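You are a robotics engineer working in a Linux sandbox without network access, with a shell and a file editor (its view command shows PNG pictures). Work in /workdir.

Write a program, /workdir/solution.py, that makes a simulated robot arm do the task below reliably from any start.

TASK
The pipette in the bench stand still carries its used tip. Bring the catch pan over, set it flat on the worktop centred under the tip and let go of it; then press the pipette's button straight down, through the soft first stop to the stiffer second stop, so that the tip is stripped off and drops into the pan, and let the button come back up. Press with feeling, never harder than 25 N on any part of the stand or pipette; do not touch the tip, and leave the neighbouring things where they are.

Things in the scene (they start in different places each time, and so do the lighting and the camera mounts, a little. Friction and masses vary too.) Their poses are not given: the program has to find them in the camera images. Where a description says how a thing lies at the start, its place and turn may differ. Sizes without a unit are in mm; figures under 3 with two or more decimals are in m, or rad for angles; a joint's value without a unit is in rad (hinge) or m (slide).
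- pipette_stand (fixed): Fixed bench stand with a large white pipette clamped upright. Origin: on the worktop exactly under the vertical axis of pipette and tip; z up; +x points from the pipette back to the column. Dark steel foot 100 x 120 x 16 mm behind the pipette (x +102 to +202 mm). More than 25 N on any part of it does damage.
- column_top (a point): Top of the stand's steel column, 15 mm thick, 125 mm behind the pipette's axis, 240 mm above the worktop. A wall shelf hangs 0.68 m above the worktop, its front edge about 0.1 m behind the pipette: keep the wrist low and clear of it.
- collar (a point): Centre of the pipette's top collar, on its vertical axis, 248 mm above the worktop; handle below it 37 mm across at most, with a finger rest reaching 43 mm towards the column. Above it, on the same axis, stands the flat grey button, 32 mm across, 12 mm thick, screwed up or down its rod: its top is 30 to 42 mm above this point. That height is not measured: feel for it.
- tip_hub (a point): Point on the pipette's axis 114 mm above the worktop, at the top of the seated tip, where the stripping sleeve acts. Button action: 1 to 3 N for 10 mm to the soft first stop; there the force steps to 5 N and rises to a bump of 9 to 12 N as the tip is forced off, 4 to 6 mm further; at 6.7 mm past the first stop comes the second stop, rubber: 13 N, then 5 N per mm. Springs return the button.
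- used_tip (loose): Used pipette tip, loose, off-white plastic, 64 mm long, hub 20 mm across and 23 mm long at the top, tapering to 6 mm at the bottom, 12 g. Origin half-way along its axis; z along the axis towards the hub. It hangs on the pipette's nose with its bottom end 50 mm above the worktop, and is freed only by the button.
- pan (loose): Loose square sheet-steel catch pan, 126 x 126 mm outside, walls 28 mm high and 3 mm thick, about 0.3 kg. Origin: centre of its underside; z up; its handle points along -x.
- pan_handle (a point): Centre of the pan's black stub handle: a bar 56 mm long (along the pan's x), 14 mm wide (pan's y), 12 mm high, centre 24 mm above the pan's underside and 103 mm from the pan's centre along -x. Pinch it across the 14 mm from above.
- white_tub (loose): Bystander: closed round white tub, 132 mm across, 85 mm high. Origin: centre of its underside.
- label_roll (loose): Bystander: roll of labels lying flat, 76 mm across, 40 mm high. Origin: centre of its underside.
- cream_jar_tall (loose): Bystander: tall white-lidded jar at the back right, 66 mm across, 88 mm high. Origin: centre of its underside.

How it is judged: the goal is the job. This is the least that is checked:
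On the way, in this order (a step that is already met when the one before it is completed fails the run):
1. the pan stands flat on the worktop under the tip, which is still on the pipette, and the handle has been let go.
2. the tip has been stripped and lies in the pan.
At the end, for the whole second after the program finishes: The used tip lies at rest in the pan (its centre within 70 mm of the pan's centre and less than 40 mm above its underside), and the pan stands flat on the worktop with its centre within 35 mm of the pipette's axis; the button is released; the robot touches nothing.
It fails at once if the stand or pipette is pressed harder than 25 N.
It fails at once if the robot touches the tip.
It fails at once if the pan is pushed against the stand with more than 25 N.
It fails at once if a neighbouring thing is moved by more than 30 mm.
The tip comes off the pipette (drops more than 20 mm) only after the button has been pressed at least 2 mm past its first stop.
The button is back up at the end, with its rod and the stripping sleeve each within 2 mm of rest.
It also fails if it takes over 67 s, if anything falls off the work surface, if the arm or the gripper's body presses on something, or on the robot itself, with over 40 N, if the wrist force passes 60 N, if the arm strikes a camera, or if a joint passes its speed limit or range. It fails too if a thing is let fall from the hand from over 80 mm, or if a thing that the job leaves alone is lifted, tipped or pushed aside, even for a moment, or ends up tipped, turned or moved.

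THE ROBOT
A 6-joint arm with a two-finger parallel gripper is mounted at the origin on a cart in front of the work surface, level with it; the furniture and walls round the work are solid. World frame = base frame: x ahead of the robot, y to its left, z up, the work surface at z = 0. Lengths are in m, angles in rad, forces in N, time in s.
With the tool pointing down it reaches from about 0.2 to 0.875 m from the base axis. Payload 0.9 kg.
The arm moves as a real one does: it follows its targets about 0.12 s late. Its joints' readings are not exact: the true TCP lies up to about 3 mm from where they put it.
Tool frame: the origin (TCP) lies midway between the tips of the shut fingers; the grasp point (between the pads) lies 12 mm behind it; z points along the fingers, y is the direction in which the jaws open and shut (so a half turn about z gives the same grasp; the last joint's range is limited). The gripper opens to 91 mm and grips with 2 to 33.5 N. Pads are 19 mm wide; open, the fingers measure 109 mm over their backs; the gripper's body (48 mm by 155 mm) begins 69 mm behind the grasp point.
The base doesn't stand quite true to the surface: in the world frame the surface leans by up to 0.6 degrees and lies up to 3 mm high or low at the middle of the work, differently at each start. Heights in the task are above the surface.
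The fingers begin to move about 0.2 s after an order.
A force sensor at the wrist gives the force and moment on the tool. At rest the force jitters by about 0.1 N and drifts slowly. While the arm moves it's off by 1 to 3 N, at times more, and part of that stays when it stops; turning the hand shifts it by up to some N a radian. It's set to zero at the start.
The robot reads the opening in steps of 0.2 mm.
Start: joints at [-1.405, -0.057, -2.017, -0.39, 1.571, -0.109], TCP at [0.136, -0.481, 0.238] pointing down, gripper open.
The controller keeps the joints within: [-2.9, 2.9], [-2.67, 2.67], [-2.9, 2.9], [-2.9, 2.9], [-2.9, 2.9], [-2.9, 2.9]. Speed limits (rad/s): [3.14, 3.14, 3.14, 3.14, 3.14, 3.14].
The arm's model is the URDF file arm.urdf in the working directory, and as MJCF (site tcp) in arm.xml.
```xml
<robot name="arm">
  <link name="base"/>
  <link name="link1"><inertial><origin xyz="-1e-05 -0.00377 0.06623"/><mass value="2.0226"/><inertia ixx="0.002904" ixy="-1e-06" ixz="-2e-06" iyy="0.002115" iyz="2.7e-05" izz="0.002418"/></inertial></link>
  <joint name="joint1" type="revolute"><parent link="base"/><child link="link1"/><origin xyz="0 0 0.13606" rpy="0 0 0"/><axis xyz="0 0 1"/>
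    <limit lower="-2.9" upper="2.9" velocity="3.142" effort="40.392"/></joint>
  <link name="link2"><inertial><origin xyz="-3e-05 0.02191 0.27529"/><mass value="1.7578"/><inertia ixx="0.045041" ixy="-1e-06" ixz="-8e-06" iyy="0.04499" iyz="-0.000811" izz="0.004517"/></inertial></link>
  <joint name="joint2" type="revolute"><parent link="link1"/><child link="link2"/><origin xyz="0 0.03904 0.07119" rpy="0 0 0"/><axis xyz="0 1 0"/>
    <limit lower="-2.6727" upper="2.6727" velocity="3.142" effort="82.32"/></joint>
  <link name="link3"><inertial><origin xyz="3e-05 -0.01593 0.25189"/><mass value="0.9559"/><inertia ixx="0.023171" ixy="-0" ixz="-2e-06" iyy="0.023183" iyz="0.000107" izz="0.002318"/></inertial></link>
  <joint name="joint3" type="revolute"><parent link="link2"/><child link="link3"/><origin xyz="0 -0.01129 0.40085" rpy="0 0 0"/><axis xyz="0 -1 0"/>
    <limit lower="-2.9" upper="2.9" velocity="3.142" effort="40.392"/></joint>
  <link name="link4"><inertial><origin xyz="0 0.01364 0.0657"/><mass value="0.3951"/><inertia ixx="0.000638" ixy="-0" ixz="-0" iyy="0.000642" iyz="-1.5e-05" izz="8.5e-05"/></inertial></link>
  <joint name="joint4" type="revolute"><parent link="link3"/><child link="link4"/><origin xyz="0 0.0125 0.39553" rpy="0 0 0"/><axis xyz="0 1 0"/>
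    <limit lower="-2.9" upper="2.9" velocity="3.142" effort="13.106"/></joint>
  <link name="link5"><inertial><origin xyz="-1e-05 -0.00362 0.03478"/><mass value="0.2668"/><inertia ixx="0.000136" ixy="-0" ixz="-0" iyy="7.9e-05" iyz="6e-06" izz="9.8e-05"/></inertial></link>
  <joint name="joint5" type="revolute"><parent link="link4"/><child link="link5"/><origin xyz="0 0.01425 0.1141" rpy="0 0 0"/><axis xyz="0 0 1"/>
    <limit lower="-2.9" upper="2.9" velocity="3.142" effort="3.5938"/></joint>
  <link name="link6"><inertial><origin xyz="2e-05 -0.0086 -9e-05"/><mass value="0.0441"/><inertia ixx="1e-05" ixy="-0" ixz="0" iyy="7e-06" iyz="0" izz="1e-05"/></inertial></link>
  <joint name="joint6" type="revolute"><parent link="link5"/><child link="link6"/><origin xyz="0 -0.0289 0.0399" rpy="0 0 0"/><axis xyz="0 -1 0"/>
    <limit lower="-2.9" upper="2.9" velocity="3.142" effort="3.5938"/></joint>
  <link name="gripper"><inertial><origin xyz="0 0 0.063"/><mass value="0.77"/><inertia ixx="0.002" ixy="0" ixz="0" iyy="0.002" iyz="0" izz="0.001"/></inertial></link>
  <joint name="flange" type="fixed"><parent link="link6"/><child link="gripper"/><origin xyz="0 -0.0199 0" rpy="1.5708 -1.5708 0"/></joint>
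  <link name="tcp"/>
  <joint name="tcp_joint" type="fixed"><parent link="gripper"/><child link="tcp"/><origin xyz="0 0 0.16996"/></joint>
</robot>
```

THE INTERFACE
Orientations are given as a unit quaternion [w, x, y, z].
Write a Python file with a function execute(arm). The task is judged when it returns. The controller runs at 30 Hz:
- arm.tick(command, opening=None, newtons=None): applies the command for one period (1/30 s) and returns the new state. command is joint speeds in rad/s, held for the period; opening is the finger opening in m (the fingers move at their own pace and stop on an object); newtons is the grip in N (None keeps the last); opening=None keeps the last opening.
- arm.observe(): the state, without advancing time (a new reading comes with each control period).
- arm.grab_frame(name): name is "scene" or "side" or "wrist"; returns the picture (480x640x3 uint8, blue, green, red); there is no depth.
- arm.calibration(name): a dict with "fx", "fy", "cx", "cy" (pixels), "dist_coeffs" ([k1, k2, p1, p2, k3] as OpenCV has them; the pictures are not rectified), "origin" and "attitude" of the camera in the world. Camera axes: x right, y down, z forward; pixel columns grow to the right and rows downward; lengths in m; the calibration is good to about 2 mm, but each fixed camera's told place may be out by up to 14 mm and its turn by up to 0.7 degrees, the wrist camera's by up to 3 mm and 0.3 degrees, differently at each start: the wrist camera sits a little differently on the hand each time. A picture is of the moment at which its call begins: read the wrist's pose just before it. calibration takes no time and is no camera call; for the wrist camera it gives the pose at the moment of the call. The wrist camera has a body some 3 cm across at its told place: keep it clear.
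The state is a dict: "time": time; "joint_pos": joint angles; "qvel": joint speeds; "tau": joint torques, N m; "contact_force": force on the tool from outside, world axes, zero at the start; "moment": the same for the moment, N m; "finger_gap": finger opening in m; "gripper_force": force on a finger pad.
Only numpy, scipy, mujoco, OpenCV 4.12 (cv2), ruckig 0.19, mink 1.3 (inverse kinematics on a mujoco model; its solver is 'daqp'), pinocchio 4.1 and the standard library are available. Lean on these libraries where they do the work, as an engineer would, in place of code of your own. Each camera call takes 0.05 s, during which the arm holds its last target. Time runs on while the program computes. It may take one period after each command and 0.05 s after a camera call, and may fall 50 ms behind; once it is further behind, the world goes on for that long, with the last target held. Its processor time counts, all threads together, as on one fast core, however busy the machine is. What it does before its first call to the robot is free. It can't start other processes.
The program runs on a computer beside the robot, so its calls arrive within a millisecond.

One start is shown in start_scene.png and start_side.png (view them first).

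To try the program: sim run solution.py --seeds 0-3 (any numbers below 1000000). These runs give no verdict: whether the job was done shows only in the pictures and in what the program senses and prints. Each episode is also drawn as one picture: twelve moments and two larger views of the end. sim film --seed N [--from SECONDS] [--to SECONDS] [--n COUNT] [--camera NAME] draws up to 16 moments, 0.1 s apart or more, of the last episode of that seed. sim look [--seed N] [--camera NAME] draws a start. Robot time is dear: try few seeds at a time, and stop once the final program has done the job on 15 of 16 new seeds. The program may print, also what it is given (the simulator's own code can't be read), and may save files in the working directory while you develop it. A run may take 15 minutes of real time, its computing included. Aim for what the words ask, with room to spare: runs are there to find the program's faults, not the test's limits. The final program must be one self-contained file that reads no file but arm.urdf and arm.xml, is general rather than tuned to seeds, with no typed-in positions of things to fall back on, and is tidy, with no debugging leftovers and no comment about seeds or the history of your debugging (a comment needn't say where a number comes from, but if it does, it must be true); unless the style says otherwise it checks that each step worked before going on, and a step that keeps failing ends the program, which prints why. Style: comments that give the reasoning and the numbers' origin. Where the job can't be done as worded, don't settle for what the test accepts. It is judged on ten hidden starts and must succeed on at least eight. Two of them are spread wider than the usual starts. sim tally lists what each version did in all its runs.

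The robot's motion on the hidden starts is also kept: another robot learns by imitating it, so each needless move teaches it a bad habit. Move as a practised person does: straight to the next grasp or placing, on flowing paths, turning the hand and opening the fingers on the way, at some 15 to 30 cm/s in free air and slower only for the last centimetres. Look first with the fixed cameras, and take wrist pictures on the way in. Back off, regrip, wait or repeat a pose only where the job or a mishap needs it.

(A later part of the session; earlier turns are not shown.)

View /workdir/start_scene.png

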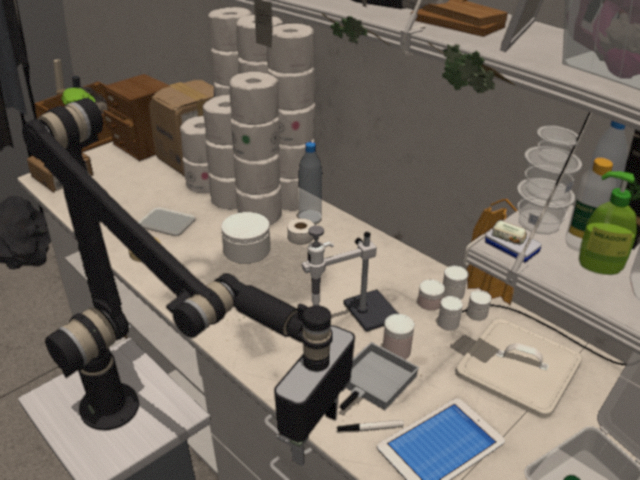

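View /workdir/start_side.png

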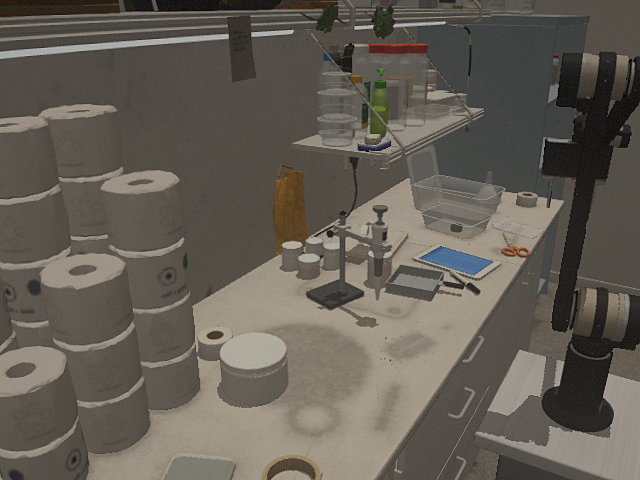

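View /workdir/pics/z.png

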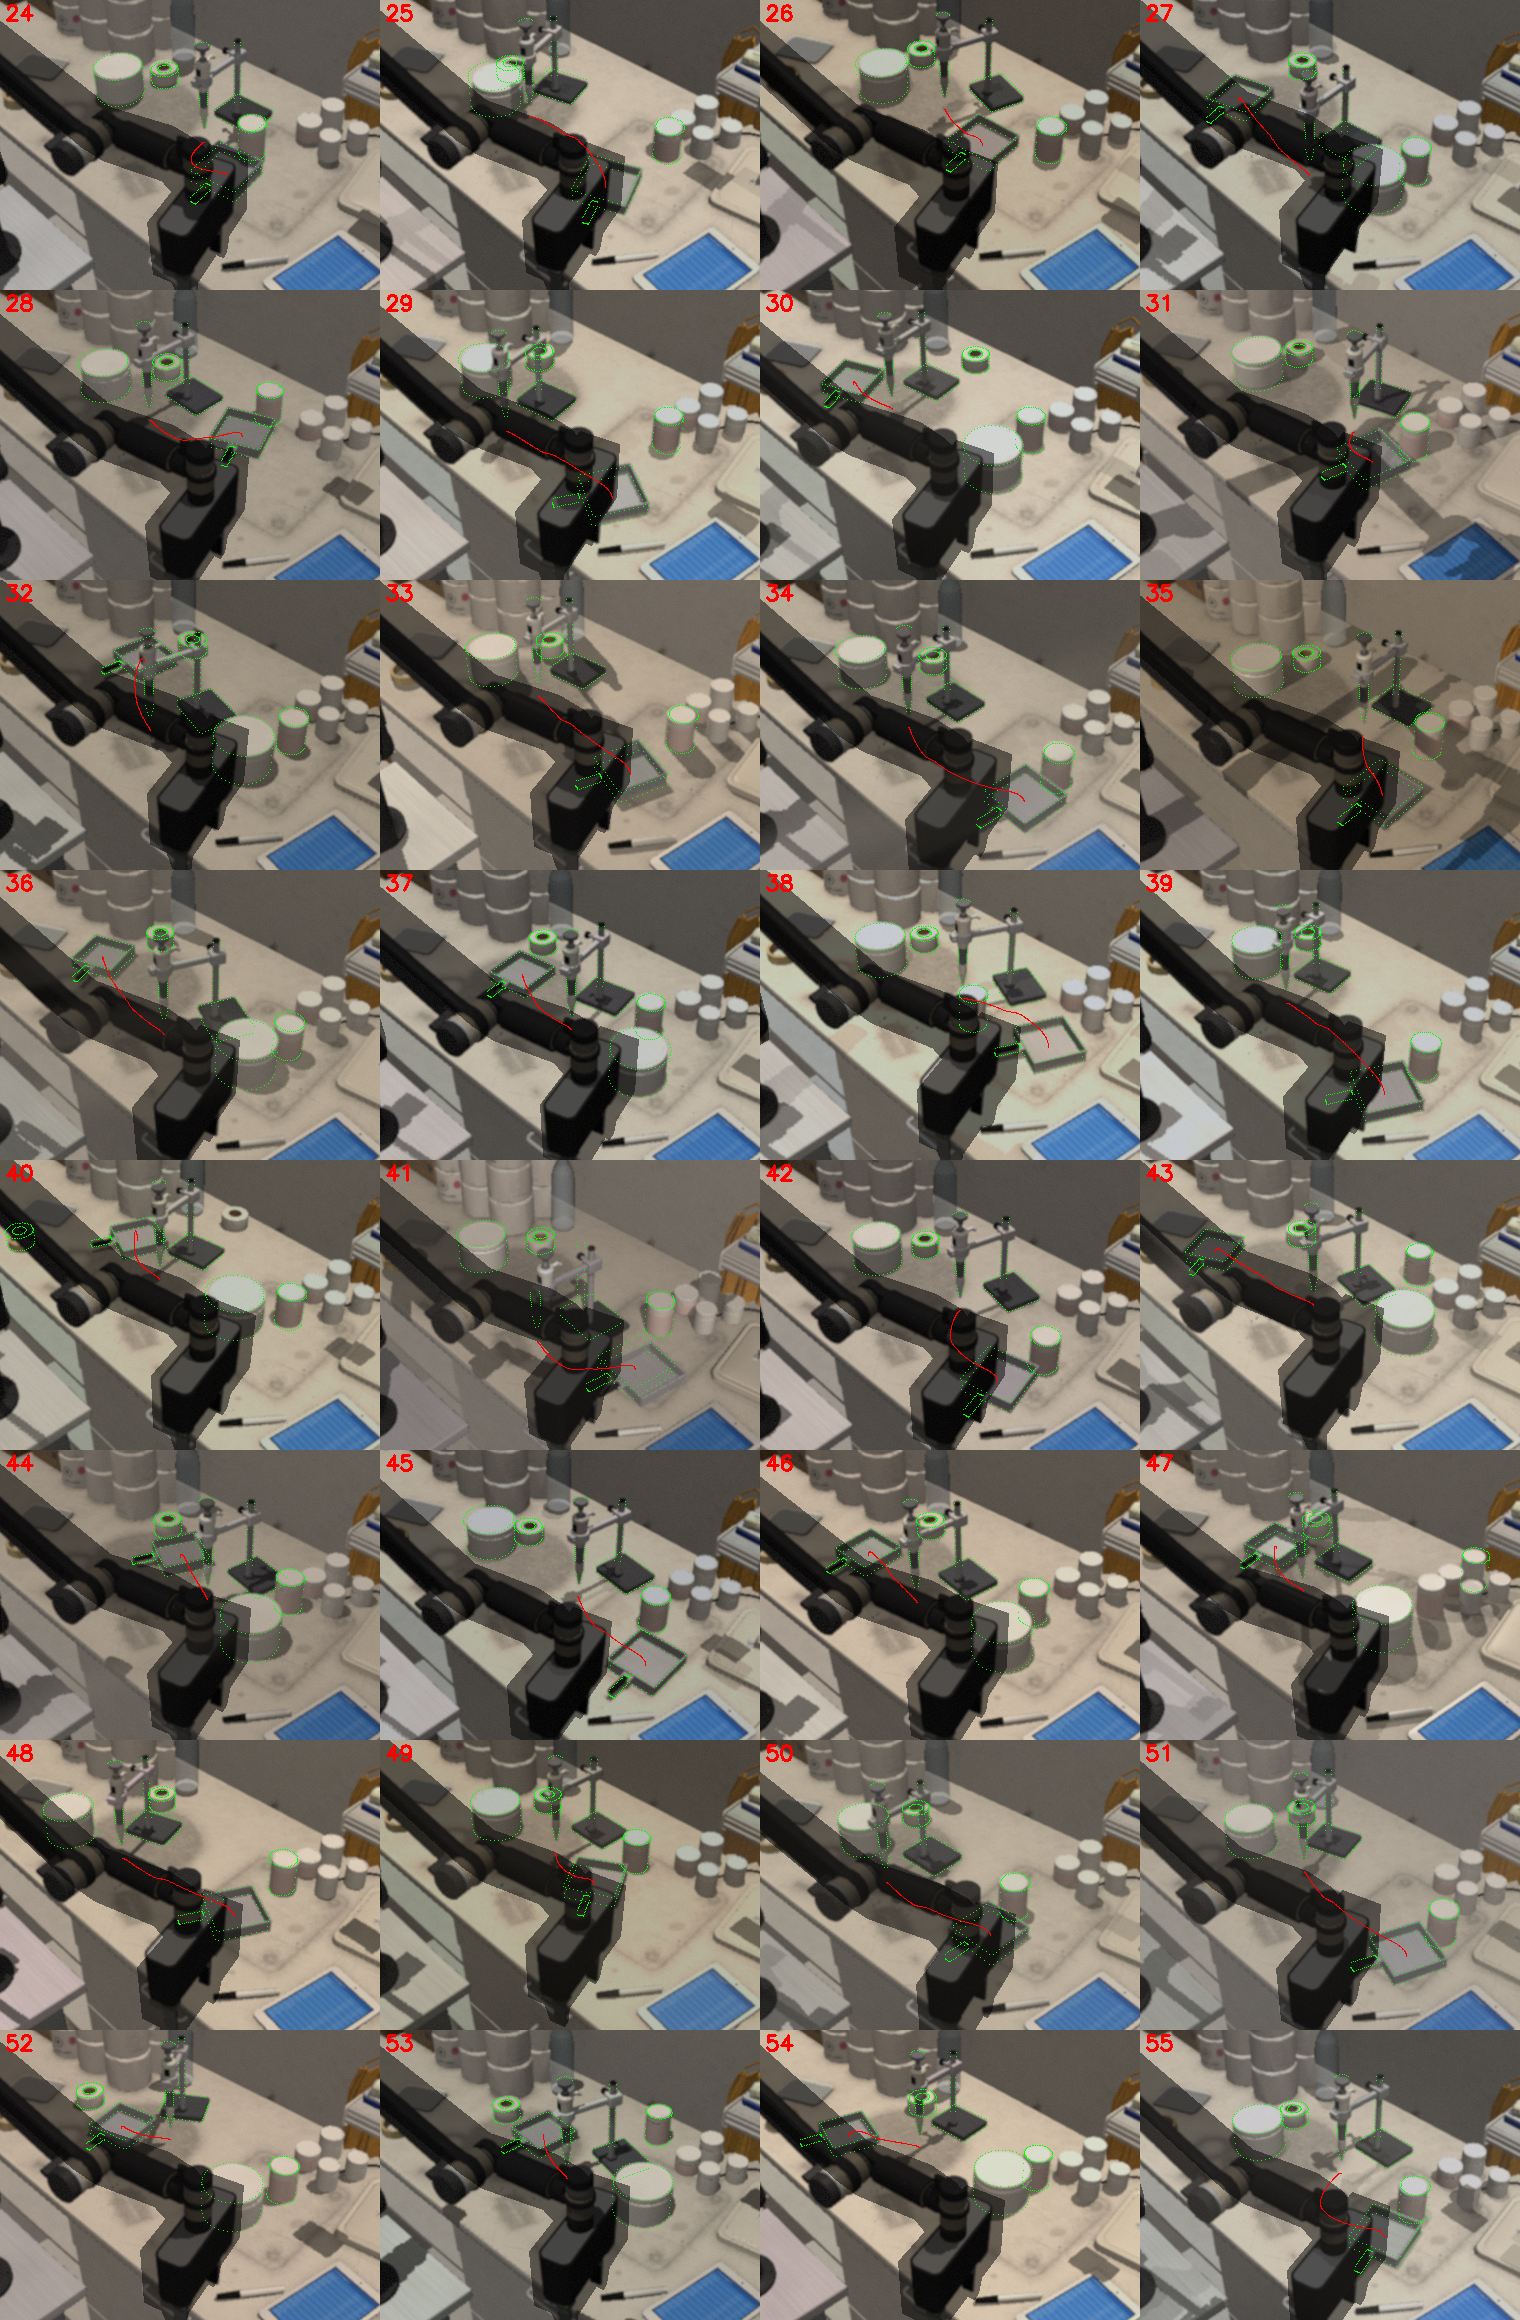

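```bash
cd /workdir; sed -i 's/x0=\[0., 0., 0., 0., 0., .025\]/x0=[0., 0., 0., 0., 0., .026]/' solution.py; OPENBLAS_NUM_THREADS=1 python dev/t4.py
```

View /workdir/pics/z.png

```text
  1 [ 0.462  0.27  -0.05 ] [ 0.583  0.046 -0.236] [0.98 1.13 1.03] off 0.000 gap 0.130 0.020 0.021 cramp 0.000 turn 0.00 h 0.026 reach z 0.26 t 0.51 0.10 0.00
  0 [ 0.524 -0.325 -0.498] [ 0.531 -0.027 -0.101] [1.   1.35 1.06] off 0.000 gap -0.002 0.020 0.020 cramp 0.000 turn 0.00 h 0.025 reach z 0.26 t 0.51 0.13 0.00
  2 [ 0.631 -0.163 -0.261] [ 0.499  0.001 -0.106] [0.96 0.62 0.97] off 0.000 gap 0.018 0.017 0.021 cramp 0.000 turn -0.00 h 0.025 reach z 0.26 t 0.47 0.13 0.00
  3 [ 0.476 -0.209 -0.101] [0.542 0.014 0.064] [1.02 1.2  0.97] off 0.000 gap 0.078 0.020 0.021 cramp 0.000 turn 0.00 h 0.025 reach z 0.26 t 0.48 0.12 0.00
  5 [ 0.528 -0.29  -0.443] [ 0.597  0.008 -0.295] [1.06 1.24 1.24] off 0.000 gap 0.023 0.020 0.021 cramp 0.000 turn 0.00 h 0.025 reach z 0.26 t 0.49 0.13 0.00
  4 [0.504 0.344 0.18 ] [ 0.571  0.01  -0.347] [0.88 0.95 0.82] off 0.000 gap 0.119 0.017 0.017 cramp 0.000 turn 0.00 h 0.025 reach z 0.26 t 0.49 0.10 0.00
  6 [ 0.554 -0.251  0.178] [ 0.477 -0.063 -0.038] [1.17 1.03 1.02] off 0.000 gap 0.049 0.018 0.022 cramp 0.000 turn 0.00 h 0.025 reach z 0.26 t 0.50 0.14 0.00
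8 a neighbour stands where the pan must go, and it may not be moved
  7 [ 0.561  0.163 -0.568] [ 0.485 -0.05  -0.266] [0.93 0.93 0.95] off 0.000 gap 0.058 0.020 0.022 cramp 0.000 turn 0.00 h 0.025 reach z 0.26 t 0.49 0.13 0.00
  9 [ 0.5   -0.161 -0.331] [0.437 0.1   0.255] [0.96 1.31 0.73] off 0.000 gap 0.066 0.011 0.020 cramp 0.013 turn -0.02 h 0.025 reach z 0.26 t 0.49 0.14 0.00
 10 [ 0.577  0.202 -0.433] [ 0.454 -0.079 -0.374] [0.57 1.08 0.84] off 0.000 gap 0.044 0.020 0.021 cramp 0.000 turn -0.06 h 0.025 reach z 0.26 t 0.51 0.13 0.00
 11 [ 0.481  0.227 -0.059] [ 0.584  0.052 -0.265] [0.77 1.29 0.87] off 0.000 gap 0.103 0.020 0.022 cramp 0.000 turn 0.00 h 0.025 reach z 0.26 t 0.48 0.11 0.00
 12 [0.498 0.174 0.106] [ 0.528  0.051 -0.267] [1.03 1.11 0.81] off 0.000 gap 0.052 0.020 0.021 cramp 0.000 turn 0.00 h 0.012 reach z 0.26 t 0.50 0.10 0.00
 13 [0.573 0.15  0.232] [ 0.479 -0.052 -0.184] [1.09 0.74 0.95] off 0.000 gap 0.000 0.020 0.021 cramp 0.000 turn -0.04 h 0.025 reach z 0.35 t 0.50 0.14 0.00
 14 [ 0.611  0.173 -0.289] [ 0.577 -0.055  0.003] [0.81 1.03 1.  ] off 0.000 gap 0.044 0.015 0.015 cramp 0.000 turn -0.00 h 0.025 reach z 0.26 t 0.51 0.12 0.00
 15 [0.487 0.298 0.132] [ 0.46   0.021 -0.433] [0.66 1.18 0.68] off 0.000 gap 0.127 0.016 0.016 cramp 0.000 turn 0.32 h 0.025 reach z 0.26 t 0.48 0.13 0.01
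 17 [0.517 0.324 0.328] [ 0.454 -0.022  0.035] [0.86 1.22 0.78] off 0.000 gap 0.096 0.015 0.018 cramp 0.002 turn 0.14 h 0.025 reach z 0.26 t 0.51 0.15 0.01
 16 [0.499 0.205 0.21 ] [ 0.434 -0.065 -0.321] [0.56 1.17 1.07] off 0.012 gap 0.094 0.008 0.008 cramp 0.031 turn -0.34 h 0.025 reach z 0.26 t 0.51 0.12 0.00
 18 [0.569 0.19  0.364] [ 0.558  0.082 -0.259] [1.11 1.19 1.01] off 0.000 gap 0.023 0.020 0.020 cramp 0.000 turn -0.01 h 0.012 reach z 0.35 t 0.54 0.14 0.01
 19 [ 0.552  0.166 -0.416] [ 0.574  0.076 -0.211] [0.88 1.07 0.93] off 0.000 gap 0.038 0.021 0.022 cramp 0.000 turn -0.00 h 0.012 reach z 0.26 t 0.51 0.12 0.01
 20 [ 0.477 -0.312 -0.422] [0.538 0.029 0.149] [0.95 0.47 0.85] off 0.000 gap 0.076 0.018 0.019 cramp 0.000 turn 0.00 h 0.025 reach z 0.26 t 0.52 0.13 0.01
 21 [ 0.493 -0.183  0.026] [ 0.571  0.019 -0.236] [1.16 0.96 1.16] off 0.000 gap -0.001 0.020 0.022 cramp 0.000 turn -0.00 h 0.025 reach z 0.26 t 0.50 0.13 0.00
 22 [ 0.538  0.253 -0.4  ] [ 0.542 -0.047 -0.06 ] [0.87 1.33 0.69] off 0.000 gap 0.035 0.019 0.023 cramp 0.000 turn -0.00 h 0.025 reach z 0.26 t 0.54 0.14 0.01
 23 [0.474 0.237 0.099] [ 0.505  0.075 -0.277] [0.83 1.25 0.77] off 0.000 gap 0.091 0.020 0.021 cramp 0.000 turn -0.00 h 0.018 reach z 0.26 t 0.55 0.13 0.01
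102 [ 0.517 -0.195  0.118] [ 0.562 -0.081  0.026] [1.11 1.06 0.84] off 0.000 gap 0.007 0.018 0.018 cramp 0.000 turn 0.15 h 0.012 reach z 0.26 t 0.63 0.15 0.01
101 [ 0.485 -0.244  0.393] [0.531 0.058 0.277] [0.86 1.08 1.08] off 0.018 gap 0.067 0.008 0.008 cramp 0.000 turn -0.22 h 0.025 reach z 0.26 t 0.60 0.15 0.01
100 [ 0.567 -0.147  0.108] [ 0.594  0.01  -0.287] [1.2  1.31 1.14] off 0.000 gap 0.046 0.019 0.020 cramp 0.000 turn -0.01 h 0.016 reach z 0.26 t 0.58 0.15 0.01
103 [0.494 0.22  0.299] [ 0.427 -0.124  0.109] [0.86 1.36 0.96] off 0.000 gap 0.101 0.010 0.018 cramp 0.007 turn 0.25 h 0.025 reach z 0.26 t 0.50 0.16 0.00
104 [ 0.629 -0.141  0.381] [ 0.511  0.062 -0.039] [1.22 1.36 0.68] off 0.000 gap -0.005 0.020 0.022 cramp 0.000 turn -0.06 h 0.025 reach z 0.26 t 0.54 0.11 0.01
107 [ 0.45  -0.29  -0.545] [0.433 0.033 0.152] [0.96 1.1  0.96] off 0.000 gap 0.097 0.013 0.019 cramp 0.020 turn -0.24 h 0.025 reach z 0.26 t 0.51 0.15 0.01
105 [0.512 0.259 0.346] [0.51  0.091 0.098] [0.98 1.4  1.17] off 0.000 gap 0.061 0.020 0.022 cramp 0.000 turn -0.00 h 0.019 reach z 0.26 t 0.54 0.14 0.01
106 [ 0.525 -0.213 -0.252] [ 0.567 -0.115  0.278] [1.14 1.1  0.82] off 0.000 gap 0.005 0.018 0.018 cramp 0.000 turn -0.04 h 0.012 reach z 0.26 t 0.54 0.13 0.00
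108 [ 0.627  0.191 -0.161] [ 0.442 -0.036 -0.267] [0.64 0.89 0.89] off 0.000 gap 0.036 0.018 0.022 cramp 0.000 turn -0.39 h 0.026 reach z 0.31 t 0.55 0.12 0.01
110 [ 0.497 -0.28  -0.366] [0.547 0.069 0.087] [1.01 1.09 0.84] off 0.000 gap 0.058 0.018 0.018 cramp 0.000 turn 0.00 h 0.025 reach z 0.26 t 0.52 0.11 0.01
109 [ 0.485 -0.322 -0.082] [ 0.469  0.031 -0.015] [1.06 1.06 0.98] off 0.000 gap -0.003 0.015 0.021 cramp 0.003 turn 0.01 h 0.025 reach z 0.26 t 0.55 0.13 0.01
111 [ 0.45  -0.278  0.009] [ 0.562 -0.116  0.06 ] [0.95 0.96 0.71] off 0.000 gap 0.086 0.020 0.021 cramp 0.000 turn 0.00 h 0.024 reach z 0.26 t 0.54 0.14 0.01
112 [0.552 0.277 0.328] [ 0.462 -0.066 -0.432] [0.86 1.1  0.62] off 0.000 gap 0.046 0.018 0.020 cramp 0.000 turn -0.14 h 0.025 reach z 0.26 t 0.51 0.13 0.00
113 [0.591 0.169 0.115] [ 0.524 -0.079  0.165] [0.91 1.46 1.18] off 0.000 gap 0.041 0.017 0.021 cramp 0.000 turn -0.00 h 0.025 reach z 0.26 t 0.50 0.13 0.01
114 [ 0.59  -0.294 -0.476] [ 0.567 -0.037 -0.438] [1.   1.21 0.64] off 0.023 gap 0.023 0.005 0.006 cramp 0.073 turn 0.20 h 0.029 reach z 0.26 t 0.53 0.17 0.00
115 [ 0.445 -0.323 -0.503] [0.493 0.051 0.177] [1.05 0.88 0.93] off 0.000 gap 0.009 0.019 0.020 cramp 0.000 turn 0.07 h 0.025 reach z 0.26 t 0.50 0.15 0.01
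116 [ 0.593  0.222 -0.371] [0.521 0.049 0.176] [0.95 0.49 0.97] off 0.000 gap 0.017 0.017 0.018 cramp 0.000 turn 0.00 h 0.032 reach z 0.26 t 0.55 0.16 0.00
117 [ 0.486 -0.343 -0.49 ] [ 0.393 -0.093 -0.156] [0.7  0.91 0.5 ] off 0.000 gap 0.080 0.014 0.018 cramp 0.000 turn 0.99 h 0.025 reach z 0.26 t 0.53 0.13 0.01
119 [ 0.438 -0.296  0.195] [ 0.549 -0.074 -0.271] [1.24 1.13 1.18] off 0.000 gap 0.003 0.019 0.020 cramp 0.000 turn -0.07 h 0.025 reach z 0.26 t 0.51 0.12 0.01
118 [0.474 0.314 0.458] [ 0.509 -0.042 -0.238] [0.93 1.11 1.38] off 0.000 gap 0.117 0.018 0.020 cramp 0.000 turn -0.07 h 0.025 reach z 0.26 t 0.50 0.12 0.00
121 [ 0.642  0.093 -0.461] [ 0.56  -0.085 -0.186] [0.87 1.25 0.7 ] off 0.000 gap 0.036 0.020 0.022 cramp 0.000 turn 0.00 h 0.024 reach z 0.26 t 0.50 0.15 0.00
120 [ 0.518 -0.355  0.095] [ 0.569 -0.095 -0.106] [1.07 0.79 1.11] off 0.000 gap 0.024 0.019 0.021 cramp 0.000 turn -0.00 h 0.025 reach z 0.26 t 0.54 0.14 0.01
122 [ 0.531  0.215 -0.023] [ 0.478 -0.025 -0.172] [0.93 1.26 0.61] off 0.000 gap 0.089 0.019 0.021 cramp 0.000 turn 0.00 h 0.025 reach z 0.26 t 0.53 0.12 0.01
123 [0.592 0.19  0.073] [0.509 0.003 0.032] [0.84 0.89 0.68] off 0.000 gap 0.032 0.018 0.021 cramp 0.000 turn 0.00 h 0.025 reach z 0.26 t 0.55 0.16 0.01
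124 [ 0.506 -0.218 -0.496] [0.453 0.119 0.308] [0.91 1.38 0.67] off 0.000 gap 0.044 0.016 0.019 cramp 0.000 turn 0.17 h 0.025 reach z 0.26 t 0.50 0.15 0.00
125 [ 0.551 -0.135  0.519] [ 0.565  0.014 -0.044] [1.11 0.92 0.88] off 0.000 gap 0.009 0.020 0.020 cramp 0.000 turn 0.05 h 0.015 reach z 0.26 t 0.48 0.12 0.00
126 [ 0.491 -0.231 -0.084] [ 0.459  0.074 -0.034] [1.01 1.12 0.72] off 0.000 gap 0.001 0.012 0.021 cramp 0.005 turn 0.03 h 0.025 reach z 0.26 t 0.50 0.14 0.01
127 [ 0.505 -0.34  -0.382] [0.541 0.025 0.29 ] [1.17 1.   1.  ] off 0.000 gap -0.000 0.020 0.020 cramp 0.000 turn 0.07 h 0.025 reach z 0.26 t 0.50 0.11 0.01
129 [0.532 0.179 0.174] [0.584 0.047 0.558] [0.86 1.22 1.05] off 0.000 gap 0.037 0.020 0.021 cramp 0.000 turn 0.01 h 0.012 reach z 0.26 t 0.47 0.14 0.00
128 [ 0.612  0.115 -0.118] [ 0.529 -0.054 -0.297] [0.99 1.48 1.39] off 0.000 gap 0.050 0.020 0.021 cramp 0.000 turn -0.00 h 0.023 reach z 0.26 t 0.53 0.15 0.01
131 [ 0.453  0.253 -0.299] [0.554 0.08  0.082] [1.14 1.02 1.01] off 0.000 gap 0.101 0.020 0.021 cramp 0.000 turn 0.00 h 0.025 reach z 0.26 t 0.50 0.11 0.00
130 [ 0.491 -0.268  0.276] [ 0.576 -0.045 -0.034] [0.98 1.34 0.96] off 0.000 gap 0.006 0.020 0.022 cramp 0.000 turn -0.00 h 0.025 reach z 0.26 t 0.48 0.13 0.00
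```

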